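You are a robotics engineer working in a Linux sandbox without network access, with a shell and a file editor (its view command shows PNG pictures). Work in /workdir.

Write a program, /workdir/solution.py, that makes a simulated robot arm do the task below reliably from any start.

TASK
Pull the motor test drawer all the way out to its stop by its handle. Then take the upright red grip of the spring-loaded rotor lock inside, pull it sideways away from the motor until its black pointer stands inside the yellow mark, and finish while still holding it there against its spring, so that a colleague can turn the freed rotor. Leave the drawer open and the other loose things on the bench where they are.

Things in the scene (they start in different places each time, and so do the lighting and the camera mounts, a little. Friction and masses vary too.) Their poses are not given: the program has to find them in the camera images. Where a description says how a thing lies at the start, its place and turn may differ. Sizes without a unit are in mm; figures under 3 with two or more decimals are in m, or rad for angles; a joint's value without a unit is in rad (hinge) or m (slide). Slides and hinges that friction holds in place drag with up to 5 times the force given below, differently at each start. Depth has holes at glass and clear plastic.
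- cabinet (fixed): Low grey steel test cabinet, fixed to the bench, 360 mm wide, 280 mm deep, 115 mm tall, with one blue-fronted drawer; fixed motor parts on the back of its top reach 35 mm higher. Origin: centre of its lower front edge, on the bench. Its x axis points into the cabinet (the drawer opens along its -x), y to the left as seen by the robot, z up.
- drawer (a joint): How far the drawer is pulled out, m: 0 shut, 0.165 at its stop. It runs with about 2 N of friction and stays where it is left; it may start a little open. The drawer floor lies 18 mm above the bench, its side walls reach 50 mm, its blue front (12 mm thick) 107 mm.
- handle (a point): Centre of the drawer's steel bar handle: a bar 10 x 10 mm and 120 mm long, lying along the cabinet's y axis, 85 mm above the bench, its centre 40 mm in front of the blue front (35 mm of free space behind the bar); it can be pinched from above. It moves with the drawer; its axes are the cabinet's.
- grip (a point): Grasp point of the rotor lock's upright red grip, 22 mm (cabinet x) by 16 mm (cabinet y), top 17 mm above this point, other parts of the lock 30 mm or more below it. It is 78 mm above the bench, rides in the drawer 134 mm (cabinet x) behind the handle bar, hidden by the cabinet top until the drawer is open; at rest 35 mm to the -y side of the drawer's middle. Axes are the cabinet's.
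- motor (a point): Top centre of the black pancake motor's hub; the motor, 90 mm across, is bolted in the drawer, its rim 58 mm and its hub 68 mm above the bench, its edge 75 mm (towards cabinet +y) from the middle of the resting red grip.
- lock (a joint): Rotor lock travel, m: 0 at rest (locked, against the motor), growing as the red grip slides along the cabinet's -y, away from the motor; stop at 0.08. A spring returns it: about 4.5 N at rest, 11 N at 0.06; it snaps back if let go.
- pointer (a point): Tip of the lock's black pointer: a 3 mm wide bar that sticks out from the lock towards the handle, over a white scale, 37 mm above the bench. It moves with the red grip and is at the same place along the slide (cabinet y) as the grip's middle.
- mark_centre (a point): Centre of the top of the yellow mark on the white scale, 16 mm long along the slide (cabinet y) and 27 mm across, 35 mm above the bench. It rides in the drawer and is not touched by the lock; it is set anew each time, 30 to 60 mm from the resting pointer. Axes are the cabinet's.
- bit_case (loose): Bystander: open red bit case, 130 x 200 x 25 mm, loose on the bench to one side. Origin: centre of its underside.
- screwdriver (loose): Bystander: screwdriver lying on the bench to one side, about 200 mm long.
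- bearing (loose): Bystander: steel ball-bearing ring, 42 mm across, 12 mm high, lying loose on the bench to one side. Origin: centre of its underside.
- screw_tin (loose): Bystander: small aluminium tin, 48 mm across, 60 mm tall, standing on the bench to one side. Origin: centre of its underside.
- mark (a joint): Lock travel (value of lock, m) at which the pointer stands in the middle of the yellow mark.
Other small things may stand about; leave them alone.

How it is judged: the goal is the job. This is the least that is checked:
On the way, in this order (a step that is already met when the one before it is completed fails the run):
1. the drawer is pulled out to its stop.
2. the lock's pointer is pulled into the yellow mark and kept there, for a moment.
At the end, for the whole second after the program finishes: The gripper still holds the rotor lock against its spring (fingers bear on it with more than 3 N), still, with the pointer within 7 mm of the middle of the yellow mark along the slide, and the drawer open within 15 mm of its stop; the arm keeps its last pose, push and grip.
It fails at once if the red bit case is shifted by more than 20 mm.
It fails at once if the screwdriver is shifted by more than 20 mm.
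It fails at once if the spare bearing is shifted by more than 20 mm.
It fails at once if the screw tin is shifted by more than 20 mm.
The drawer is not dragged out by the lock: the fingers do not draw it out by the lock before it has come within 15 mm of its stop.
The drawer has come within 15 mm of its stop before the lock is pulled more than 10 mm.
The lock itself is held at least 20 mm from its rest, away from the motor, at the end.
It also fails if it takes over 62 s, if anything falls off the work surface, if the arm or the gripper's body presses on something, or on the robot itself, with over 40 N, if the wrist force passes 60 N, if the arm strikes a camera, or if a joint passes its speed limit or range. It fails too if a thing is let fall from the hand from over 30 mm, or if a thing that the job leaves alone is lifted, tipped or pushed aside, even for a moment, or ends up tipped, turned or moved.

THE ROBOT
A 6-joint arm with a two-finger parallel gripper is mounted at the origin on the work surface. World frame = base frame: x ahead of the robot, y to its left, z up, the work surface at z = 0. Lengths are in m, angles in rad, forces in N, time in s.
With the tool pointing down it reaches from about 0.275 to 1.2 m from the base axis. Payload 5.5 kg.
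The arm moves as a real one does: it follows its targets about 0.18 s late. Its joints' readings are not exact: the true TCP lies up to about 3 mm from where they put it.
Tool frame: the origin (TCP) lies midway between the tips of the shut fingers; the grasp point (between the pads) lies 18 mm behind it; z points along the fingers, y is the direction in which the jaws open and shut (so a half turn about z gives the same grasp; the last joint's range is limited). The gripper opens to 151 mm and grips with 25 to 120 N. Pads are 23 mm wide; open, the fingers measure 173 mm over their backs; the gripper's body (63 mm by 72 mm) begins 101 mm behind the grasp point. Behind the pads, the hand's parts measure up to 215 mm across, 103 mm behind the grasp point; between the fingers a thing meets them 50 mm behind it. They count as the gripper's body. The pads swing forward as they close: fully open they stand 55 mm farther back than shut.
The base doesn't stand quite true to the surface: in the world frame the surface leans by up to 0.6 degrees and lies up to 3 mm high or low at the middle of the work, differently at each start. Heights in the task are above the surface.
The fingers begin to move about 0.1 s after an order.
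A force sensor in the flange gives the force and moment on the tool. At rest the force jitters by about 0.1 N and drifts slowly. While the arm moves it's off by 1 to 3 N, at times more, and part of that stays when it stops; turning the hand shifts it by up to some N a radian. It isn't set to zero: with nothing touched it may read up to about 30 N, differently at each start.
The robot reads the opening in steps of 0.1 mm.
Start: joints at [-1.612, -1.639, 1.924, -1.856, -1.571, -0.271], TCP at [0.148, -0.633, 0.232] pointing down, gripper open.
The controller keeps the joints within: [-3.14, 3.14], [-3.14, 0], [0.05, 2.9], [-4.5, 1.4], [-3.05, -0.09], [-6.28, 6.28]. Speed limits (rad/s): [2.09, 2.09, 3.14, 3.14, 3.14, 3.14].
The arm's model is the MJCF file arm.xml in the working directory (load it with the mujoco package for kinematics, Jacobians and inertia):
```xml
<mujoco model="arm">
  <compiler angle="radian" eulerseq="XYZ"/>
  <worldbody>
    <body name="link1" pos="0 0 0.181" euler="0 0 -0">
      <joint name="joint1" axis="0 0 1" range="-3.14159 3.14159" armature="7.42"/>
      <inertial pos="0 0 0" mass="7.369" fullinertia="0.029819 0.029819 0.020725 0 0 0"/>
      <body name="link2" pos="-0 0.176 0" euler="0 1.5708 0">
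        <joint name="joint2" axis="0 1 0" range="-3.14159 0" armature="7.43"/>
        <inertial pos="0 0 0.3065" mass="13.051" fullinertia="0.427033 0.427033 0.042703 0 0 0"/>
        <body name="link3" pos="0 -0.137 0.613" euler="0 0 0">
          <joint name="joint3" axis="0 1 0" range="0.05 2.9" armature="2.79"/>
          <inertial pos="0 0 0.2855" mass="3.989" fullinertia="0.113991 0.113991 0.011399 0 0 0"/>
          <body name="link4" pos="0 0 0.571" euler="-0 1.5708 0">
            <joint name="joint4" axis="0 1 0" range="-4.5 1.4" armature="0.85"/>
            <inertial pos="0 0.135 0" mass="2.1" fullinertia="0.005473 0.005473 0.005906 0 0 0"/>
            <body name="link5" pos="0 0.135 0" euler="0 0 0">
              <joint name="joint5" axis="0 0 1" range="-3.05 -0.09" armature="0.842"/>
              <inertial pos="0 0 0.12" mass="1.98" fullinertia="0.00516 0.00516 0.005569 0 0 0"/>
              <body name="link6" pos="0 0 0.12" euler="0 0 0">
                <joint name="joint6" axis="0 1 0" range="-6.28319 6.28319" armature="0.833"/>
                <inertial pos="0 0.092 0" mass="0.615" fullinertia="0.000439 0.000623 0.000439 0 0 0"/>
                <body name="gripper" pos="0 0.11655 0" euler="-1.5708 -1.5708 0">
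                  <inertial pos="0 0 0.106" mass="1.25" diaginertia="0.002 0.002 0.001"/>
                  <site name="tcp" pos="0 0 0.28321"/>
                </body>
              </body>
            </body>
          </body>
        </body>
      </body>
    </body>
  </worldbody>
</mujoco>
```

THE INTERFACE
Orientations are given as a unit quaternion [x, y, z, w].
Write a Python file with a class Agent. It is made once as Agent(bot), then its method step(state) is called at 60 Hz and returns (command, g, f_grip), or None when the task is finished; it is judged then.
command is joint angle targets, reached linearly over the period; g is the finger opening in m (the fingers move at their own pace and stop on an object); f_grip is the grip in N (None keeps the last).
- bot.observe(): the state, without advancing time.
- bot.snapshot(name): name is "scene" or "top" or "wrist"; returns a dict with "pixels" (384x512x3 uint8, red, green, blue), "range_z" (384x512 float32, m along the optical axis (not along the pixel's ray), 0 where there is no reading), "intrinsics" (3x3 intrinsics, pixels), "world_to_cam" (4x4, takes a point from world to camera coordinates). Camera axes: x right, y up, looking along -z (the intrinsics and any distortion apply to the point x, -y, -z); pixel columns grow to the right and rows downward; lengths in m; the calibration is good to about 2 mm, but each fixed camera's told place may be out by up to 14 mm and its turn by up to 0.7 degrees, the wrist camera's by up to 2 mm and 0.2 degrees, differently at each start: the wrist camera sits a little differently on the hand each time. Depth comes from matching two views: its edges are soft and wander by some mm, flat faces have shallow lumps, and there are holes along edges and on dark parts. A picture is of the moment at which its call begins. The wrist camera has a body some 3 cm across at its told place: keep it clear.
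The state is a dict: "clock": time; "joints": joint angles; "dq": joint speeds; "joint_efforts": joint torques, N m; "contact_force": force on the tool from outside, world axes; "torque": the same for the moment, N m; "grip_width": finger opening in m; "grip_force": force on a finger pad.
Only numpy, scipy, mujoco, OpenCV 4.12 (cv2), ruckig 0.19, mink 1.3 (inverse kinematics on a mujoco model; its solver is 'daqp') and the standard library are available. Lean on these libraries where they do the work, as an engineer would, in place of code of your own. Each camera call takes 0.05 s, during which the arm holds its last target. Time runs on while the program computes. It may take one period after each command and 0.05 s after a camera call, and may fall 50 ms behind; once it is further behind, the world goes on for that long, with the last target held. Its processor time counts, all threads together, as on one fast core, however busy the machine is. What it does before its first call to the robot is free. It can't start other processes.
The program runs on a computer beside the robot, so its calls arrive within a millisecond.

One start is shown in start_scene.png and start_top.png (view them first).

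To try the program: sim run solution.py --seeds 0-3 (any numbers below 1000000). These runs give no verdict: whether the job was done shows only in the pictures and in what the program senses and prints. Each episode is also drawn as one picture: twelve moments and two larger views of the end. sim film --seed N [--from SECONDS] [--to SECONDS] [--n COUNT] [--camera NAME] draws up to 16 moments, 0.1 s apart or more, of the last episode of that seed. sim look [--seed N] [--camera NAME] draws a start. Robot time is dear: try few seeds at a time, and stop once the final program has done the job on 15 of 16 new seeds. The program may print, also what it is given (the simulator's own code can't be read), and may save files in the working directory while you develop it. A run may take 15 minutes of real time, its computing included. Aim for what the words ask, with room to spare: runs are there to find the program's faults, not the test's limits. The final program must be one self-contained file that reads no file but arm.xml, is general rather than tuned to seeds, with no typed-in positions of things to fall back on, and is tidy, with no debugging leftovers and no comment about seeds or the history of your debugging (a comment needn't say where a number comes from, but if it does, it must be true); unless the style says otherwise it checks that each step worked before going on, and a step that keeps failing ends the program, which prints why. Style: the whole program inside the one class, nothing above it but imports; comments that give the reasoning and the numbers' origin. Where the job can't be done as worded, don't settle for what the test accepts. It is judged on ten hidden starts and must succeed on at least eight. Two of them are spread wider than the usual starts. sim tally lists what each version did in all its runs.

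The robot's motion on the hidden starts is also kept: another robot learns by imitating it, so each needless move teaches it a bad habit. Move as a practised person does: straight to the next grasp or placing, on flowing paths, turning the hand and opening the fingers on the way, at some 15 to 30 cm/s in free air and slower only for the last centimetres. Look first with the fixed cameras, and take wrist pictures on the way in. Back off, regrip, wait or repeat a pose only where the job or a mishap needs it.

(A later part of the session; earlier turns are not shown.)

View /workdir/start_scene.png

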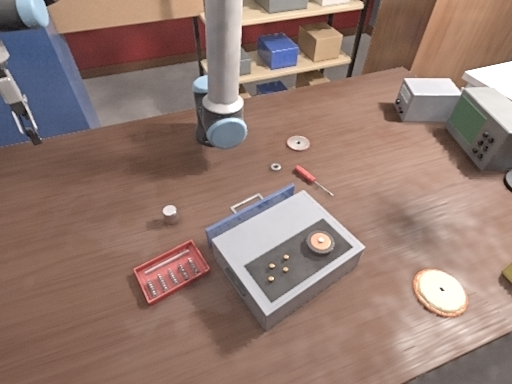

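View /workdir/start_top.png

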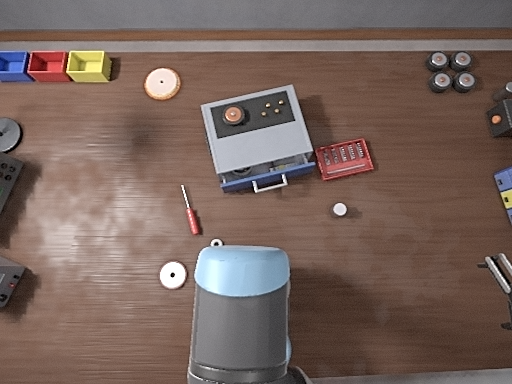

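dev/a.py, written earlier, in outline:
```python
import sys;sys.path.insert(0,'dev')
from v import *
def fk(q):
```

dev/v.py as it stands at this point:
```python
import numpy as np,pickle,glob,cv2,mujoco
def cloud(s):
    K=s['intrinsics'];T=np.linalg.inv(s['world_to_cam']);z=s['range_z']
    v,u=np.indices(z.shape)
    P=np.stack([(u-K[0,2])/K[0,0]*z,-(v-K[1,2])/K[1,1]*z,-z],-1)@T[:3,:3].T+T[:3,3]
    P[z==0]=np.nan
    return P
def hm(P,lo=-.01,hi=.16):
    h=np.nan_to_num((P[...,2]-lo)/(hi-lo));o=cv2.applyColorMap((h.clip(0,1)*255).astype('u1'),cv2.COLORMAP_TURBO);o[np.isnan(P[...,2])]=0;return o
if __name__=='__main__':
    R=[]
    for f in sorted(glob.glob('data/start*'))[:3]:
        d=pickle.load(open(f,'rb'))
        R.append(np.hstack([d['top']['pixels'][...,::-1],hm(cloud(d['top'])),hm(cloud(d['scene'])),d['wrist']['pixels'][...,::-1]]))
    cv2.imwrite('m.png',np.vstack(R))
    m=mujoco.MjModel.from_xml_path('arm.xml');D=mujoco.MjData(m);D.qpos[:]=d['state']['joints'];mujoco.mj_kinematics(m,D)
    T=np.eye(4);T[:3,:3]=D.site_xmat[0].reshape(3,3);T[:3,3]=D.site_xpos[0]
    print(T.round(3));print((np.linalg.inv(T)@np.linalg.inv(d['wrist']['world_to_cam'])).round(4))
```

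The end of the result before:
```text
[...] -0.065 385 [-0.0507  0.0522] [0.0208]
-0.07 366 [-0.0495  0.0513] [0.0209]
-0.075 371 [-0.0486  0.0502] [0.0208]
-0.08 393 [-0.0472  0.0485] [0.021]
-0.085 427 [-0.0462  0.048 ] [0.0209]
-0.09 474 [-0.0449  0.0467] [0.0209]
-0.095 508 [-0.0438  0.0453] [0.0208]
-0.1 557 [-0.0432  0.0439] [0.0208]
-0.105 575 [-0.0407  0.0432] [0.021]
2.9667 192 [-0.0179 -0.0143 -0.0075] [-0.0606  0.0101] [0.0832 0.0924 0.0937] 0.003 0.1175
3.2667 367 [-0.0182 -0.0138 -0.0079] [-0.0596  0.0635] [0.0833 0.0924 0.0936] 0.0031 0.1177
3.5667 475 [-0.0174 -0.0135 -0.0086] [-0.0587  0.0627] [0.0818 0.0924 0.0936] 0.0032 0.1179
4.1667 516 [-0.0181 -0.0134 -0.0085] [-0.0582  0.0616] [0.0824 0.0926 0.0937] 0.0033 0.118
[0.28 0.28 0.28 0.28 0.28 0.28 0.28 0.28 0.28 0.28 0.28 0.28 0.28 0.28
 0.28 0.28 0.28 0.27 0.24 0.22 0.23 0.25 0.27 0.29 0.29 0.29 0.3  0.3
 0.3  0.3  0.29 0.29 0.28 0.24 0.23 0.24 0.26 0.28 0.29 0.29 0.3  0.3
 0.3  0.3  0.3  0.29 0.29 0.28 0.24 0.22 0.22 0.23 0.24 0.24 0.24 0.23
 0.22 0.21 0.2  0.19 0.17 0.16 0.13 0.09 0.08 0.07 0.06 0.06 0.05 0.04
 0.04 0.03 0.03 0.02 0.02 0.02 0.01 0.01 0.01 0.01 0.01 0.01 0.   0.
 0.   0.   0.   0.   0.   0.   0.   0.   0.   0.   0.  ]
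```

```bash
cd /workdir; cat > solution.py <<'E'
import cv2
import mink
import mujoco
import numpy as np
import ruckig


class Agent:
    TOP_H, DEPTH, WIDTH = 0.115, 0.280, 0.360
    FRONT_H, FRONT_T = 0.107, 0.012
    BAR_H, BAR_LENGTH, BAR_AHEAD = 0.085, 0.120, 0.040
    TRAVEL = 0.165
    GRIP_H, GRIP_TOP, GRIP_FROM_BAR = 0.078, 0.095, (0.134, -0.035)
    MARK_H, POINTER_H = 0.035, 0.037
    PAD_BACK, LAG = 0.018, 0.18
    BAR_SHUT = -(FRONT_T + BAR_AHEAD)
    SPEED, ACCEL, JERK = 0.28, 0.9, 5.0
    TURN_RADIUS = 0.17
    CLEAR_H = 0.150

    class Failure(Exception):
        pass

    def __init__(self, bot):
        self.bot = bot
        self.arm = mink.Configuration(mujoco.MjModel.from_xml_path("arm.xml"))
        self.sensed = mink.Configuration(self.arm.model)
        self.tcp_task = mink.FrameTask("tcp", "site", 1.0, 1.0)
        self.opening, self.squeeze = 0.032, 40.0
        self.job = self.run()

    def step(self, state):
        self.state, self.now = state, state["clock"]
        try:
            next(self.job)
        except StopIteration:
            return None
        except self.Failure as why:
            print(f"Stopped: {why}")
            return None
        return self.joints_for(self.target()), self.opening, self.squeeze

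    def run(self):
        self.arm.update(self.state["joints"])
        self.halt()
        self.find_cabinet()
        yield
        t = self.stroke(self.place(self.bar, self.CLEAR_H+.01, -np.pi / 2))
        yield from self.until(t - 0.25)
        self.measure_handle(self.look("wrist"))
        yield
        self.stroke(self.place(self.bar, self.CLEAR_H+.01, -np.pi / 2))
        t = self.stroke(self.place(self.bar, self.BAR_H - 0.015, -np.pi / 2), 0.15)
        yield from self.until(t + 0.1)
        f0 = self.state["contact_force"].copy()
        self.opening = 0
        yield from self.until(self.now + 0.5)
        h = self.BAR_H - 0.015
        stop = np.array([self.BAR_SHUT - self.TRAVEL, 0])
        t = self.stroke(self.place(stop + [0.012, 0], h, -np.pi / 2), 0.15)
        t = self.stroke(self.place(stop - [0.008, 0], h, -np.pi / 2), 0.015, t - 0.5)
        while self.now < t + 0.3:
            f = (self.state["contact_force"] - f0)[:2] @ self.axes
            if f[0] > 16: break
            yield
        print('stop at', self.local(self.pose()[:2]) - stop, f, self.now)
        self.halt()
        yield from self.until(self.now + 0.3)
        self.opening = 0.032
        self.look("wrist")
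        yield from self.until(self.now + 0.3)
        self.bar = self.local(self.pose()[:2])
        t = self.stroke(self.place(self.bar, self.CLEAR_H, -np.pi / 2))
        grip = self.bar + self.GRIP_FROM_BAR
        t = self.stroke(self.place(grip, self.CLEAR_H, -np.pi), start=t - 0.35)
        for dt in (-.5,-.25, .2):
            yield from self.until(t + dt)
            self.look("wrist")
            yield
        t = self.stroke(self.place(grip, self.GRIP_H - self.PAD_BACK, -np.pi), 0.15)
        yield from self.until(t + 0.1)
        self.opening = 0
        yield from self.until(self.now + 0.5)
        self.look("wrist")
        yield
        t = self.stroke(self.place(grip - [0, .045], self.GRIP_H - self.PAD_BACK, -np.pi), 0.08)
        yield from self.until(t + 0.3)
        self.look("wrist")
        yield

    def pose(self):
        self.sensed.update(self.state["joints"])
        tool = self.sensed.get_transform_frame_to_world("tcp", "site").as_matrix()
        heading = np.arctan2(tool[1, 0], tool[0, 0])
        return np.r_[tool[:3, 3], heading]

    def halt(self):
        self.goal, self.strokes = self.pose(), []

    def stroke(self, goal, speed=SPEED, start=None):
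        shift = goal - self.goal
        shift[3] = (shift[3] + np.pi) % (2 * np.pi) - np.pi
        length = max(np.linalg.norm(shift[:3]), abs(shift[3]) * self.TURN_RADIUS, 1e-4)
        wish, profile = ruckig.InputParameter(1), ruckig.Trajectory(1)
        wish.target_position = [length]
        wish.max_velocity, wish.max_acceleration, wish.max_jerk = [speed], [self.ACCEL], [self.JERK]
        ruckig.Ruckig(1).calculate(wish, profile)
        start = self.now if start is None else max(start, self.now)
        self.strokes.append((start, profile, length, shift))
        self.goal = self.goal + shift
        return start + profile.duration

    def target(self):
        pose = self.goal.copy()
        for start, profile, length, shift in self.strokes:
            done = profile.at_time(np.clip(self.now - start, 0, profile.duration))[0][0]
            pose -= shift * (1 - done / length)
        return pose

    def joints_for(self, pose):
        down = mink.SO3.from_rpy_radians(np.pi, 0.0, pose[3])
        self.tcp_task.set_target(mink.SE3.from_rotation_and_translation(down, pose[:3]))
        for _ in range(2):
            move = mink.solve_ik(self.arm, [self.tcp_task], 1.0, "daqp", damping=1e-8)
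            self.arm.integrate_inplace(move, 1.0)
        return self.arm.q

    def until(self, time):
        while self.now < time:
            yield

    def set_frame(self, origin, inward):
        inward = inward / np.linalg.norm(inward)
        self.origin, self.axes = origin, np.array([[inward[0], -inward[1]], [inward[1], inward[0]]])

    def local(self, xy):
        return (xy - self.origin) @ self.axes

    def place(self, xy, height, turn):
        world = self.origin + self.axes @ xy
        heading = np.arctan2(self.axes[1, 0], self.axes[0, 0]) + turn
        return np.r_[world, self.bench @ np.r_[world, 1] + height, heading]

    def look(self, camera):
        shot = self.bot.snapshot(camera)
        lens, pose = shot["intrinsics"], np.linalg.inv(shot["world_to_cam"]).astype(np.float32)
        depth = np.where(shot["range_z"] > 0, shot["range_z"], np.nan)
        rows, cols = np.indices(depth.shape, np.float32)
        rays = np.dstack([(cols - float(lens[0, 2])) / float(lens[0, 0]), (float(lens[1, 2]) - rows) / float(lens[1, 1]), -np.ones_like(rows)])
        rays = rays @ pose[:3, :3].T
        return {"eye": pose[:3, 3], "rays": rays, "points": pose[:3, 3] + rays * depth[..., None],
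                "rgb": shot["pixels"], "hsv": cv2.cvtColor(shot["pixels"], cv2.COLOR_RGB2HSV)}

    def fit_bench(self, view):
        points = view["points"][::5, ::5].reshape(-1, 3).astype(float)
        points = points[np.abs(points[:, 2]) < 0.05]
        design = np.c_[points[:, :2], np.ones(len(points))]
        self.bench = np.array([0, 0, np.median(points[:, 2])])
        for band in (0.02, 0.008, 0.004):
            near = np.abs(design @ self.bench - points[:, 2]) < band
            self.bench = np.linalg.lstsq(design[near], points[near, 2], rcond=None)[0]

    def heights(self, view):
        return view["points"] @ np.r_[-self.bench[:2], 1] - self.bench[2]

    @staticmethod
    def blue(view):
        return cv2.inRange(view["hsv"], (100, 60, 30), (130, 255, 255)) > 0

    def find_cabinet(self):
        view = self.look("top")
        self.fit_bench(view)
        h, xy = self.heights(view), view["points"][..., :2]
        lid = (h > 0.100) & (h < 0.165) & ~self.blue(view)
        solid = cv2.morphologyEx(lid.astype(np.uint8), cv2.MORPH_CLOSE, np.ones((2, 2), np.uint8))
        solid = cv2.morphologyEx(solid, cv2.MORPH_OPEN, np.ones((7, 7), np.uint8))
        count, labels, stats, _ = cv2.connectedComponentsWithStats(solid)
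        for label in range(1, count):
            if stats[label, cv2.CC_STAT_AREA] < 1000:
                continue
            centre, (deep, wide), angle = cv2.minAreaRect(xy[(labels == label) & lid])
            if deep > wide:
                deep, wide, angle = wide, deep, angle + 90
            if abs(deep - self.DEPTH) > 0.04 or abs(wide - self.WIDTH) > 0.03:
                continue
            inward = np.array([np.cos(np.radians(angle)), np.sin(np.radians(angle))])
            inward *= np.sign(inward @ centre)
            self.set_frame(centre + inward * (deep / 2 - self.DEPTH), inward)
            x, y = self.local(xy[(h > 0.065) & (h < 0.110)]).T
            ahead = x[(np.abs(y) < 0.045) & (x < 0) & (x > -0.24)]
            self.bar = np.array([np.percentile(ahead, 8) + 0.003, 0])
            return
        raise self.Failure("no cabinet")

    def measure_handle(self, view):
        self.fit_bench(view)
        h, xy = self.heights(view), view["points"][..., :2]
        blue = self.blue(view)
        strip = xy[blue & (np.abs(h - self.FRONT_H) < 0.004)]
        near = np.abs(self.local(strip) - self.bar - [0.046, 0]) < [0.05, 0.2]
        strip = strip[near.all(1)]
        dx, dy, *middle = cv2.fitLine(strip, cv2.DIST_HUBER, 0.006, 1e-4, 1e-4).ravel()
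        inward = np.array([dy, -dx], float)
        self.set_frame(self.origin, inward * np.sign(inward @ self.axes[:, 0]))
        bar_x = self.local(middle)[0] - self.FRONT_T / 2 - self.BAR_AHEAD
        x, y = self.local(xy[np.abs(h - self.BAR_H - 0.003) < 0.006]).T
        on = (np.abs(x - bar_x) < 0.01) & (np.abs(y) < 0.11)
        ends = np.percentile(y[on], [1, 99])
        bar_y = ends[0] + self.BAR_LENGTH / 2
        bx = np.median(x[on & (abs(y - bar_y) < .045)])
        x, y = self.local(xy[~blue & (np.abs(h - self.TOP_H) < 0.003)]).T
        edge = [np.percentile(x[k], 0.5) for c in np.arange(-.15,.15,.02) if (k := (np.abs(y - c) < .01) & (x > bar_x + .04) & (x < bar_x + .2)).sum() > 100]
        print("handle", self.bar, bar_x, bx, ends, np.round(edge, 4), np.degrees(np.arctan2(self.axes[1, 0], self.axes[0, 0])), self.bench)
        edge = np.median(edge)
        self.origin = self.origin + self.axes @ [edge, bar_y]
        self.bar = np.array([bx - edge, 0])
E
cat > dev/wrap.py <<'E'

import pickle as _p, time as _t
_Base = Agent
class Agent(_Base):
    def __init__(s, bot):
        s._pics=[]; s._log=[]
        class B:
            def snapshot(_, n):
                d=bot.snapshot(n); s._pics.append(dict(d,t=s.now,name=n)); return d
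            def observe(_): return bot.observe()
        super().__init__(B())
    def step(s, st):
        r=super().step(st)
        s._log.append((st, None if r is None else (np.array(r[0]),r[1],r[2])))
        if r is None:
            k='%04d'%int(abs(s._log[0][0]['contact_force'][0])*1000%10000)
            print('log',k)
            _p.dump((s._pics,s._log,{a:getattr(s,a,None) for a in('origin','axes','bench','bar','grip')}),open('/workdir/data/run_%s.pkl'%k,'wb'))
        return r
E
cat > dev/tr.py <<'E'
import sys;sys.path.insert(0,'dev')
from a import *
pics,log,S=pickle.load(open('data/run_%s.pkl'%sys.argv[1],'rb'))
f0=log[0][0]['contact_force'];A=S['axes'];o=S['origin'];pp=None
for st,c in log[::int(sys.argv[4]) if len(sys.argv)>4 else 4]:
    if not float(sys.argv[2])<st['clock']<float(sys.argv[3]) or c is None: continue
    p=fk(st['joints'])[:3,3].copy();t=fk(c[0])[:3,3];f=st['contact_force']-f0
    v=0 if pp is None else np.linalg.norm(p-pp[0])/(st['clock']-pp[1]);pp=(p,st['clock'])
    print('%5.2f p %7.1f %6.1f %6.1f | tgt %7.1f %6.1f %6.1f | v %.3f F %5.1f %5.1f %5.1f | w %.1f gf %.0f'%(st['clock'],*((p[:2]-o)@A*1e3),p[2]*1e3,*((t[:2]-o)@A*1e3),t[2]*1e3,v,*(f[:2]@A),f[2],st['grip_width']*1e3,st['grip_force']))
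E
cat solution.py dev/wrap.py > dev/logged.py; sim run dev/logged.py --seeds 0-1
```

```text
seed 0: ran (14.02 s)
  peaks (forces smoothed over 0.04 s; joint_speed as a share of its limit): {'wrist_N': 34.24, 'joint_speed': 0.51}
  printed:
    handle [-0.05098186  0.        ] -0.06694159619217428 -0.06418134617159206 [-0.05771368  0.05817205] [-0.0089 -0.0084 -0.0077 -0.0077 -0.0076 -0.0069 -0.0066 -0.0043  0.0398
      0.0475  0.0036  0.0624  0.0707  0.0796  0.088 ] -15.871971047157118 [0.00024132 0.00028055 0.00306538]
    stop at [-0.00290731  0.00174903] [16.84510607 22.13949627] 7.15
    log 4192
seed 1: ran (14.15 s)
  peaks (forces smoothed over 0.04 s; joint_speed as a share of its limit): {'wrist_N': 30.13, 'joint_speed': 0.55}
  printed:
    handle [-0.05330244  0.        ] -0.05383409639032552 -0.053212200006346994 [-0.07926908  0.03601439] [0.0113 0.0111 0.011  0.0114 0.0113 0.0116 0.011  0.0117 0.0188 0.0283
     0.0371 0.0463 0.0566 0.0647 0.0735] 15.533821276365682 [-0.00921855 -0.00490299  0.00599079]
    stop at [-0.00218132  0.00018624] [19.09065141  5.38550788] 7.2833
    log 1010
seed 0 drawn, picture: /workdir/pics/film_10_0.png
seed 1 drawn, picture: /workdir/pics/film_10_1.png
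2 run
```

```bash
cd /workdir; python dev/tr.py 4192 3.3 14 5; python dev/tr.py 1010 6.8 8.3 2; python - <<'E'
import sys;sys.path.insert(0,'dev')
from v import *
R=[]
for k in('4192','1010'):
    pics,log,S=pickle.load(open(f'data/run_{k}.pkl','rb'))
    I=[p['pixels'][...,::-1] for p in pics[1:]]+[hm(cloud(pics[4]))]
    R+=[np.hstack(I[:4]),np.hstack(I[4:])]
cv2.imwrite('m.png',np.vstack(R))
E
```

View /workdir/m.png

```text
 3.43 p   -56.4  -35.8  168.5 | tgt   -47.8   -4.7  165.7 | v 0.000 F   2.6   1.5   0.0 | w 32.0 gf 0
 3.52 p   -52.6  -22.2  167.3 | tgt   -47.2   -1.4  164.9 | v 0.171 F   2.6   0.7  -0.9 | w 32.0 gf 0
 3.60 p   -49.7  -11.7  166.2 | tgt   -50.1   -0.6  161.0 | v 0.130 F   2.6   0.4  -0.9 | w 32.0 gf 0
 3.68 p   -49.0   -5.7  164.4 | tgt   -55.0   -0.3  151.8 | v 0.076 F   3.1   0.5   0.7 | w 32.0 gf 0
 3.77 p   -50.9   -2.7  159.8 | tgt   -58.8   -0.1  139.4 | v 0.069 F   3.1  -0.5   1.2 | w 32.0 gf 0
 3.85 p   -54.1   -1.2  151.7 | tgt   -59.8   -0.0  126.7 | v 0.107 F   2.5  -0.5   1.2 | w 32.0 gf 0
 3.93 p   -56.8   -0.5  141.1 | tgt   -59.8   -0.0  114.2 | v 0.132 F   1.0   0.1  -0.5 | w 32.0 gf 0
 4.02 p   -58.4   -0.2  129.3 | tgt   -59.8   -0.0  101.7 | v 0.142 F   1.4   0.7   0.4 | w 32.0 gf 0
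 4.10 p   -59.1   -0.0  117.1 | tgt   -59.8   -0.0   89.5 | v 0.147 F   2.6  -0.8   0.0 | w 32.0 gf 0
 4.18 p   -59.4    0.0  104.8 | tgt   -59.8   -0.0   79.5 | v 0.148 F   2.6  -1.0  -0.4 | w 32.0 gf 0
 4.27 p   -59.6    0.0   93.1 | tgt   -59.8   -0.0   74.4 | v 0.140 F   2.8  -0.8  -0.7 | w 32.0 gf 0
 4.35 p   -59.8   -0.0   83.9 | tgt   -59.8   -0.0   73.3 | v 0.110 F   2.3  -1.1  -1.9 | w 32.0 gf 0
 4.43 p   -60.0   -0.0   78.1 | tgt   -59.8   -0.0   73.2 | v 0.071 F   2.0   0.1  -0.9 | w 32.0 gf 0
 4.52 p   -60.0   -0.0   75.2 | tgt   -59.8   -0.0   73.2 | v 0.034 F   2.4  -0.5  -0.3 | w 32.0 gf 0
 4.60 p   -59.9   -0.0   74.1 | tgt   -59.8   -0.0   73.2 | v 0.014 F   2.5  -0.2   0.0 | w 30.5 gf 0
 4.68 p   -59.9   -0.0   73.6 | tgt   -59.8   -0.0   73.2 | v 0.006 F   1.9  -0.8   0.4 | w 17.7 gf 0
 4.77 p   -59.3   -0.0   73.9 | tgt   -59.8   -0.0   73.2 | v 0.008 F   5.1  -1.9   1.9 | w 7.3 gf 40
 4.85 p   -59.2   -0.0   73.9 | tgt   -59.8   -0.0   73.2 | v 0.001 F   1.2  -1.8   8.3 | w 7.3 gf 42
 4.93 p   -59.2   -0.0   73.9 | tgt   -59.8   -0.0   73.2 | v 0.000 F   0.7  -1.5   8.8 | w 7.3 gf 42
 5.02 p   -59.2   -0.0   73.9 | tgt   -59.9    0.0   73.2 | v 0.000 F   0.5  -1.8   9.1 | w 7.3 gf 42
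 5.10 p   -59.2   -0.0   73.9 | tgt   -61.2   -0.0   73.2 | v 0.000 F   1.0  -1.7   8.5 | w 7.3 gf 42
 5.18 p   -59.4    0.0   73.9 | tgt   -66.5   -0.0   73.2 | v 0.002 F   8.5  -0.8   0.6 | w 7.3 gf 41
 5.27 p   -61.3    0.0   73.9 | tgt   -76.6   -0.0   73.2 | v 0.023 F   9.6  -0.4   1.2 | w 7.3 gf 41
 5.35 p   -66.6    0.1   73.9 | tgt   -88.9   -0.0   73.2 | v 0.063 F   9.5   1.5   1.4 | w 7.3 gf 41
 5.43 p   -75.3    0.2   73.9 | tgt  -101.4   -0.0   73.2 | v 0.105 F   9.2   1.6  -0.3 | w 7.3 gf 41
 5.52 p   -86.1    0.3   73.9 | tgt  -113.9   -0.0   73.2 | v 0.129 F   8.4   2.2   0.7 | w 7.3 gf 41
 5.60 p   -97.9    0.4   74.0 | tgt  -126.4   -0.0   73.2 | v 0.141 F   7.8   4.7   0.6 | w 7.3 gf 41
 5.68 p  -110.0    0.5   74.0 | tgt  -138.9   -0.0   73.2 | v 0.146 F   8.6   5.9   0.9 | w 7.3 gf 41
 5.77 p  -122.4    0.7   74.1 | tgt  -151.4   -0.0   73.2 | v 0.148 F   8.4   7.4   0.7 | w 7.3 gf 41
 5.85 p  -134.8    0.8   74.1 | tgt  -164.0   -0.0   73.2 | v 0.149 F   8.6   9.2   0.7 | w 7.3 gf 41
 5.93 p  -147.3    0.9   74.2 | tgt  -177.6   -0.0   73.2 | v 0.150 F   9.1  11.4   1.4 | w 7.3 gf 41
 6.02 p  -160.1    1.1   74.3 | tgt  -191.1   -0.0   73.2 | v 0.154 F   8.2  12.9   1.3 | w 7.3 gf 41
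 6.10 p  -173.4    1.2   74.3 | tgt  -202.3   -0.0   73.2 | v 0.159 F   8.1  15.1   2.2 | w 7.3 gf 41
 6.18 p  -186.0    1.4   74.4 | tgt  -208.7   -0.0   73.2 | v 0.152 F   7.0  15.4   4.1 | w 7.3 gf 41
 6.27 p  -196.4    1.5   74.4 | tgt  -211.2   -0.0   73.2 | v 0.125 F   5.5  16.2   5.2 | w 7.3 gf 41
 6.35 p  -203.3    1.6   74.5 | tgt  -212.5   -0.0   73.2 | v 0.082 F   6.1  17.8   7.6 | w 7.3 gf 42
 6.43 p  -207.3    1.6   74.5 | tgt  -213.7   -0.0   73.2 | v 0.049 F   6.4  18.1   7.2 | w 7.3 gf 42
 6.52 p  -209.8    1.6   74.5 | tgt  -215.0   -0.0   73.2 | v 0.030 F   6.7  18.4   7.1 | w 7.3 gf 42
 6.60 p  -211.5    1.6   74.6 | tgt  -216.2   -0.0   73.2 | v 0.021 F   7.1  18.9   7.4 | w 7.3 gf 42
 6.68 p  -213.0    1.7   74.6 | tgt  -217.5   -0.0   73.2 | v 0.017 F   7.5  19.8   7.6 | w 7.3 gf 42
 6.77 p  -214.3    1.7   74.6 | tgt  -218.7   -0.0   73.2 | v 0.016 F   7.0  19.6   7.3 | w 7.3 gf 42
 6.85 p  -215.6    1.7   74.6 | tgt  -220.0   -0.0   73.2 | v 0.015 F   7.4  20.1   7.5 | w 7.3 gf 42
 6.93 p  -216.8    1.7   74.6 | tgt  -221.2   -0.0   73.2 | v 0.015 F   7.1  20.4   8.0 | w 7.3 gf 42
 7.02 p  -218.1    1.7   74.6 | tgt  -222.5   -0.0   73.2 | v 0.015 F   6.9  20.2   7.5 | w 7.3 gf 42
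 7.10 p  -219.3    1.7   74.6 | tgt  -223.7   -0.0   73.2 | v 0.015 F   6.9  20.8   7.8 | w 7.3 gf 42
 7.18 p  -220.1    1.8   74.7 | tgt  -219.9    1.7   74.7 | v 0.009 F  26.0  23.1 -12.9 | w 7.1 gf 40
 7.27 p  -219.9    1.9   74.8 | tgt  -219.9    1.7   74.7 | v 0.003 F  21.2  15.7 -15.2 | w 7.1 gf 41
 7.35 p  -219.7    2.0   74.8 | tgt  -219.9    1.7   74.7 | v 0.003 F  14.2  10.0  -9.2 | w 7.1 gf 42
 7.43 p  -219.6    2.1   74.8 | tgt  -219.9    1.7   74.7 | v 0.001 F  10.4   6.8  -6.4 | w 7.1 gf 42
 7.57 p  -219.5    2.1   74.9 | tgt  -219.9    1.7   74.7 | v 0.000 F   8.5   5.3  -4.8 | w 7.1 gf 43
 7.65 p  -219.8    1.9   74.6 | tgt  -219.9    1.7   74.7 | v 0.005 F   1.9  -0.2  -0.2 | w 13.5 gf 0
 7.73 p  -219.9    1.7   74.6 | tgt  -219.9    1.7   74.7 | v 0.003 F   2.8   0.2  -0.2 | w 26.7 gf 0
 7.82 p  -219.9    1.7   74.6 | tgt  -219.9    1.7   74.9 | v 0.000 F   2.7   0.4  -0.4 | w 31.9 gf 0
 7.90 p  -219.9    1.7   74.7 | tgt  -219.9    1.7   77.5 | v 0.001 F   2.7   0.3  -0.7 | w 32.0 gf 0
 7.98 p  -220.0    1.7   75.5 | tgt  -219.9    1.7   85.1 | v 0.010 F   2.6  -0.3  -1.1 | w 32.0 gf 0
 8.07 p  -220.1    1.7   78.8 | tgt  -219.9    1.7   98.2 | v 0.039 F   2.2   0.1  -1.4 | w 32.0 gf 0
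 8.15 p  -220.2    1.7   86.0 | tgt  -219.9    1.7  114.2 | v 0.087 F   1.9  -0.7  -1.5 | w 32.0 gf 0
 8.23 p  -220.0    1.7   97.4 | tgt  -219.9    1.7  130.1 | v 0.137 F   2.2  -0.7  -0.4 | w 32.0 gf 0
 8.32 p  -219.7    1.8  111.4 | tgt  -219.2    1.6  143.1 | v 0.168 F   2.3  -0.5  -0.2 | w 32.0 gf 0
 8.40 p  -219.3    1.7  125.7 | tgt  -216.5    0.8  150.5 | v 0.172 F   1.9  -0.4   0.8 | w 32.0 gf 0
 8.48 p  -218.1    1.5  137.7 | tgt  -210.7   -0.7  153.0 | v 0.145 F   2.1  -0.6   1.3 | w 32.0 gf 0
 8.57 p  -215.2    0.8  145.8 | tgt  -201.8   -3.0  153.2 | v 0.103 F   2.3  -0.3   0.3 | w 32.0 gf 0
 8.65 p  -209.9   -0.7  150.0 | tgt  -190.9   -5.9  153.2 | v 0.083 F   2.3  -1.7  -0.1 | w 32.0 gf 0
 8.73 p  -202.1   -2.7  152.0 | tgt  -179.2   -8.9  153.2 | v 0.100 F   3.6   0.0   0.4 | w 32.0 gf 0
 8.82 p  -192.3   -5.3  152.8 | tgt  -167.5  -12.0  153.2 | v 0.121 F   2.7  -0.6  -1.1 | w 32.0 gf 0
 8.90 p  -181.5   -8.1  153.1 | tgt  -155.8  -15.0  153.2 | v 0.135 F   4.2  -2.7  -0.6 | w 32.0 gf 0
 8.98 p  -170.2  -11.1  153.3 | tgt  -144.1  -18.1  153.2 | v 0.141 F   4.0  -2.7   0.8 | w 32.0 gf 0
 9.07 p  -158.6  -14.1  153.3 | tgt  -132.3  -21.1  153.2 | v 0.143 F   4.5  -4.1   0.3 | w 32.0 gf 0
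 9.15 p  -147.0  -17.2  153.4 | tgt  -120.6  -24.2  153.2 | v 0.145 F   5.6  -3.1   0.3 | w 32.0 gf 0
 9.28 p  -130.0  -21.6  153.3 | tgt  -102.9  -28.8  153.2 | v 0.132 F   4.7  -4.6  -0.3 | w 32.0 gf 0
 9.37 p  -118.2  -24.7  153.4 | tgt   -94.3  -31.1  153.2 | v 0.146 F   5.5  -5.3  -0.4 | w 32.0 gf 0
 9.50 p  -102.0  -29.0  153.4 | tgt   -87.1  -32.9  153.2 | v 0.126 F   5.5  -6.4  -0.3 | w 32.0 gf 0
 9.58 p   -95.1  -30.8  153.3 | tgt   -86.0  -33.2  153.2 | v 0.085 F   5.8  -6.9   0.1 | w 32.0 gf 0
 9.67 p   -90.3  -32.1  153.3 | tgt   -85.9  -33.3  153.2 | v 0.059 F   5.5  -8.2   0.6 | w 32.0 gf 0
 9.75 p   -87.9  -32.8  153.2 | tgt   -85.9  -33.3  153.2 | v 0.031 F   5.4  -7.9  -0.3 | w 32.0 gf 0
 9.83 p   -86.8  -33.1  153.2 | tgt   -85.9  -33.3  153.2 | v 0.014 F   5.3  -7.3   0.2 | w 32.0 gf 0
 9.97 p   -86.1  -33.2  153.2 | tgt   -85.9  -33.3  153.1 | v 0.005 F   4.7  -7.9   0.0 | w 32.0 gf 0
10.05 p   -86.0  -33.2  153.2 | tgt   -85.9  -33.3  151.2 | v 0.002 F   4.7  -7.7   0.1 | w 32.0 gf 0
10.13 p   -85.9  -33.2  152.6 | tgt   -85.9  -33.3  144.9 | v 0.007 F   5.4  -7.2   0.5 | w 32.0 gf 0
10.22 p   -85.7  -33.2  150.1 | tgt   -85.9  -33.3  134.1 | v 0.031 F   4.7  -7.7   0.7 | w 32.0 gf 0
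10.30 p   -85.6  -33.2  144.1 | tgt   -85.9  -33.3  121.7 | v 0.072 F   5.5  -7.5   1.4 | w 32.0 gf 0
10.38 p   -85.6  -33.2  134.8 | tgt   -85.9  -33.3  109.2 | v 0.112 F   4.7  -7.3   0.0 | w 32.0 gf 0
10.47 p   -85.6  -33.2  123.8 | tgt   -85.9  -33.3   96.7 | v 0.132 F   5.7  -6.4   0.2 | w 32.0 gf 0
10.55 p   -85.6  -33.2  111.9 | tgt   -85.9  -33.3   84.2 | v 0.143 F   5.3  -7.2   0.7 | w 32.0 gf 0
10.63 p   -85.6  -33.2   99.6 | tgt   -85.9  -33.3   73.0 | v 0.147 F   6.2  -8.2   0.1 | w 32.0 gf 0
10.72 p   -85.7  -33.2   87.6 | tgt   -85.9  -33.3   65.8 | v 0.144 F   5.1  -7.8   1.2 | w 32.0 gf 0
10.80 p   -85.9  -33.3   77.2 | tgt   -85.9  -33.3   63.4 | v 0.125 F   4.9  -8.1  -0.8 | w 32.0 gf 0
10.88 p   -86.1  -33.3   70.0 | tgt   -85.9  -33.3   63.2 | v 0.086 F   4.9  -7.2  -0.4 | w 32.0 gf 0
10.97 p   -86.1  -33.3   66.1 | tgt   -85.9  -33.3   63.2 | v 0.047 F   5.3  -7.0  -1.0 | w 32.0 gf 0
11.05 p   -86.1  -33.3   64.4 | tgt   -85.9  -33.3   63.2 | v 0.021 F   5.5  -7.2  -0.6 | w 32.0 gf 0
11.13 p   -86.0  -33.3   63.7 | tgt   -85.9  -33.3   63.2 | v 0.008 F   5.2  -7.9  -0.7 | w 23.1 gf 0
11.22 p   -85.2  -34.4   64.0 | tgt   -85.9  -33.3   63.2 | v 0.018 F   3.5 -21.6   7.1 | w 14.7 gf 40
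11.30 p   -85.2  -34.4   64.0 | tgt   -85.9  -33.3   63.2 | v 0.001 F   1.0 -22.9  13.5 | w 14.7 gf 40
11.38 p   -85.2  -34.4   64.0 | tgt   -85.9  -33.3   63.2 | v 0.000 F   0.3 -23.0  14.0 | w 14.7 gf 41
11.47 p   -85.2  -34.4   64.0 | tgt   -85.9  -33.3   63.2 | v 0.000 F   0.1 -22.9  14.2 | w 14.7 gf 41
11.60 p   -85.2  -34.4   64.0 | tgt   -85.9  -33.5   63.2 | v 0.000 F   0.1 -22.9  14.4 | w 14.7 gf 41
11.68 p   -85.2  -34.5   64.0 | tgt   -85.9  -36.1   63.2 | v 0.001 F   0.5 -21.4  14.4 | w 14.7 gf 41
11.77 p   -85.2  -34.9   64.0 | tgt   -85.9  -41.8   63.2 | v 0.005 F   1.7 -10.2  12.0 | w 14.7 gf 40
11.85 p   -85.2  -36.6   64.0 | tgt   -85.9  -48.5   63.2 | v 0.021 F   2.8  -1.9  10.6 | w 14.7 gf 40
11.93 p   -85.3  -41.2   63.9 | tgt   -85.9  -55.1   63.2 | v 0.055 F   2.9  -1.0  11.8 | w 14.7 gf 40
12.02 p   -85.3  -46.9   63.9 | tgt   -85.9  -61.8   63.2 | v 0.069 F   0.9  -1.5  11.9 | w 14.7 gf 41
12.10 p   -85.4  -53.1   63.9 | tgt   -85.9  -68.5   63.2 | v 0.075 F   0.8  -0.2  12.1 | w 14.7 gf 41
12.18 p   -85.4  -59.6   63.9 | tgt   -85.9  -74.6   63.2 | v 0.078 F   0.9   0.8  11.8 | w 14.7 gf 41
12.27 p   -85.4  -66.0   63.9 | tgt   -85.9  -77.8   63.2 | v 0.077 F  -0.1   1.1  11.7 | w 14.7 gf 41
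12.35 p   -85.4  -71.3   63.8 | tgt   -85.9  -78.3   63.2 | v 0.064 F   0.8   1.7  12.2 | w 14.7 gf 41
12.43 p   -85.4  -74.6   63.8 | tgt   -85.9  -78.3   63.2 | v 0.040 F   0.6   1.8  11.8 | w 14.7 gf 41
12.52 p   -85.5  -76.3   63.8 | tgt   -85.9  -78.3   63.2 | v 0.019 F   1.4   2.4  11.6 | w 14.7 gf 41
12.60 p   -85.5  -77.0   63.8 | tgt   -85.9  -78.3   63.2 | v 0.008 F   1.6   2.6  12.1 | w 14.7 gf 41
 6.83 p  -212.3    0.2   72.7 | tgt  -216.7    0.0   71.7 | v 0.000 F   8.6   7.2   5.2 | w 7.2 gf 42
 6.87 p  -212.9    0.2   72.7 | tgt  -217.2    0.0   71.8 | v 0.017 F   9.1   7.3   5.5 | w 7.2 gf 42
 6.90 p  -213.4    0.2   72.7 | tgt  -217.7    0.0   71.8 | v 0.016 F   8.8   7.0   5.4 | w 7.2 gf 42
 6.93 p  -214.0    0.2   72.7 | tgt  -218.2    0.0   71.8 | v 0.016 F   8.8   7.3   5.5 | w 7.2 gf 42
 6.97 p  -214.5    0.2   72.7 | tgt  -218.7    0.0   71.8 | v 0.016 F   9.1   7.1   6.3 | w 7.2 gf 42
 7.00 p  -215.0    0.2   72.7 | tgt  -219.2    0.0   71.8 | v 0.016 F   9.2   7.0   6.1 | w 7.2 gf 42
 7.03 p  -215.5    0.2   72.7 | tgt  -219.7    0.0   71.8 | v 0.015 F   9.3   6.8   5.8 | w 7.2 gf 42
 7.07 p  -216.0    0.2   72.7 | tgt  -220.2    0.0   71.8 | v 0.015 F   9.1   6.5   5.9 | w 7.2 gf 42
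 7.10 p  -216.5    0.2   72.7 | tgt  -220.7    0.0   71.8 | v 0.015 F   8.6   6.8   5.9 | w 7.2 gf 42
 7.13 p  -217.0    0.2   72.7 | tgt  -221.2    0.0   71.8 | v 0.015 F   8.5   7.1   6.5 | w 7.2 gf 42
 7.17 p  -217.5    0.2   72.7 | tgt  -221.7    0.0   71.8 | v 0.015 F   8.5   7.1   5.8 | w 7.2 gf 42
 7.20 p  -218.0    0.2   72.7 | tgt  -222.2    0.0   71.8 | v 0.015 F   8.2   6.8   6.0 | w 7.2 gf 42
 7.23 p  -218.5    0.2   72.7 | tgt  -222.7    0.0   71.8 | v 0.015 F   8.5   6.7   6.0 | w 7.2 gf 42
 7.27 p  -219.0    0.2   72.7 | tgt  -223.2    0.0   71.8 | v 0.015 F  10.0   6.5   4.1 | w 7.2 gf 41
 7.30 p  -219.3    0.2   72.8 | tgt  -219.2    0.2   72.8 | v 0.007 F  23.7   5.4 -10.9 | w 7.1 gf 40
 7.33 p  -219.3    0.2   72.8 | tgt  -219.2    0.2   72.8 | v 0.003 F  28.9   4.1 -17.6 | w 7.0 gf 41
 7.37 p  -219.2    0.3   72.9 | tgt  -219.2    0.2   72.8 | v 0.004 F  26.1   3.3 -17.1 | w 7.0 gf 41
 7.40 p  -219.1    0.3   72.9 | tgt  -219.2    0.2   72.8 | v 0.003 F  22.7   2.9 -15.8 | w 7.0 gf 41
 7.43 p  -219.0    0.3   72.9 | tgt  -219.2    0.2   72.8 | v 0.003 F  19.0   2.9 -13.0 | w 7.0 gf 41
 7.47 p  -219.0    0.3   72.9 | tgt  -219.2    0.2   72.8 | v 0.002 F  15.6   2.5 -10.8 | w 7.0 gf 42
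 7.50 p  -218.9    0.3   72.9 | tgt  -219.2    0.2   72.8 | v 0.002 F  13.2   2.7  -9.1 | w 7.0 gf 42
 7.53 p  -218.9    0.3   72.9 | tgt  -219.2    0.2   72.8 | v 0.001 F  11.3   2.4  -8.4 | w 7.0 gf 42
 7.57 p  -218.8    0.3   72.9 | tgt  -219.2    0.2   72.8 | v 0.001 F   9.8   2.4  -7.0 | w 7.0 gf 42
 7.65 p  -218.8    0.3   72.9 | tgt  -219.2    0.2   72.8 | v 0.001 F   8.3   1.9  -5.7 | w 7.0 gf 43
 7.68 p  -218.8    0.3   72.9 | tgt  -219.2    0.2   72.8 | v 0.001 F   7.7   1.8  -4.7 | w 7.0 gf 43
 7.72 p  -218.8    0.3   72.9 | tgt  -219.2    0.2   72.8 | v 0.001 F   7.3   2.1  -3.9 | w 7.0 gf 43
 7.75 p  -218.8    0.3   72.9 | tgt  -219.2    0.2   72.8 | v 0.003 F  13.6  -1.6 -20.4 | w 8.6 gf 21
 7.78 p  -219.1    0.3   72.7 | tgt  -219.2    0.2   72.8 | v 0.010 F  -0.6   0.1   0.4 | w 13.4 gf 0
 7.82 p  -219.2    0.2   72.7 | tgt  -219.2    0.2   72.8 | v 0.005 F   0.2   0.2   0.8 | w 18.7 gf 0
 7.85 p  -219.2    0.2   72.7 | tgt  -219.2    0.2   72.8 | v 0.001 F   0.3   0.4   0.5 | w 24.0 gf 0
 7.88 p  -219.2    0.2   72.7 | tgt  -219.2    0.2   72.8 | v 0.001 F   0.3   0.1   0.5 | w 29.3 gf 0
 7.92 p  -219.2    0.2   72.7 | tgt  -219.2    0.2   72.8 | v 0.001 F   0.2   0.2   0.3 | w 31.7 gf 0
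 7.95 p  -219.2    0.2   72.8 | tgt  -219.2    0.2   73.0 | v 0.000 F   0.4   0.1   0.3 | w 31.9 gf 0
 7.98 p  -219.2    0.2   72.8 | tgt  -219.2    0.2   73.6 | v 0.000 F   0.3  -0.1   0.3 | w 32.0 gf 0
 8.02 p  -219.2    0.2   72.8 | tgt  -219.2    0.2   74.7 | v 0.001 F   0.4   0.1   0.5 | w 32.0 gf 0
 8.05 p  -219.2    0.2   72.9 | tgt  -219.2    0.2   76.6 | v 0.003 F   0.3   0.5   0.1 | w 32.0 gf 0
 8.08 p  -219.3    0.2   73.1 | tgt  -219.2    0.2   79.4 | v 0.007 F   0.3   0.2   0.2 | w 32.0 gf 0
 8.12 p  -219.3    0.2   73.6 | tgt  -219.2    0.2   83.2 | v 0.015 F   0.2   0.3   0.0 | w 32.0 gf 0
 8.15 p  -219.3    0.2   74.5 | tgt  -219.2    0.2   87.9 | v 0.027 F   0.7   0.3  -0.4 | w 32.0 gf 0
 8.18 p  -219.4    0.3   75.9 | tgt  -219.2    0.2   93.4 | v 0.042 F   0.8   0.1  -1.0 | w 32.0 gf 0
 8.22 p  -219.4    0.3   78.0 | tgt  -219.2    0.2   99.4 | v 0.061 F   0.7   0.9  -2.4 | w 32.0 gf 0
 8.25 p  -219.4    0.3   80.7 | tgt  -219.2    0.2  105.8 | v 0.082 F  -0.4   0.8  -1.6 | w 32.0 gf 0
 8.28 p  -219.4    0.3   84.2 | tgt  -219.2    0.2  112.3 | v 0.104 F  -0.3   0.5  -0.9 | w 32.0 gf 0
```

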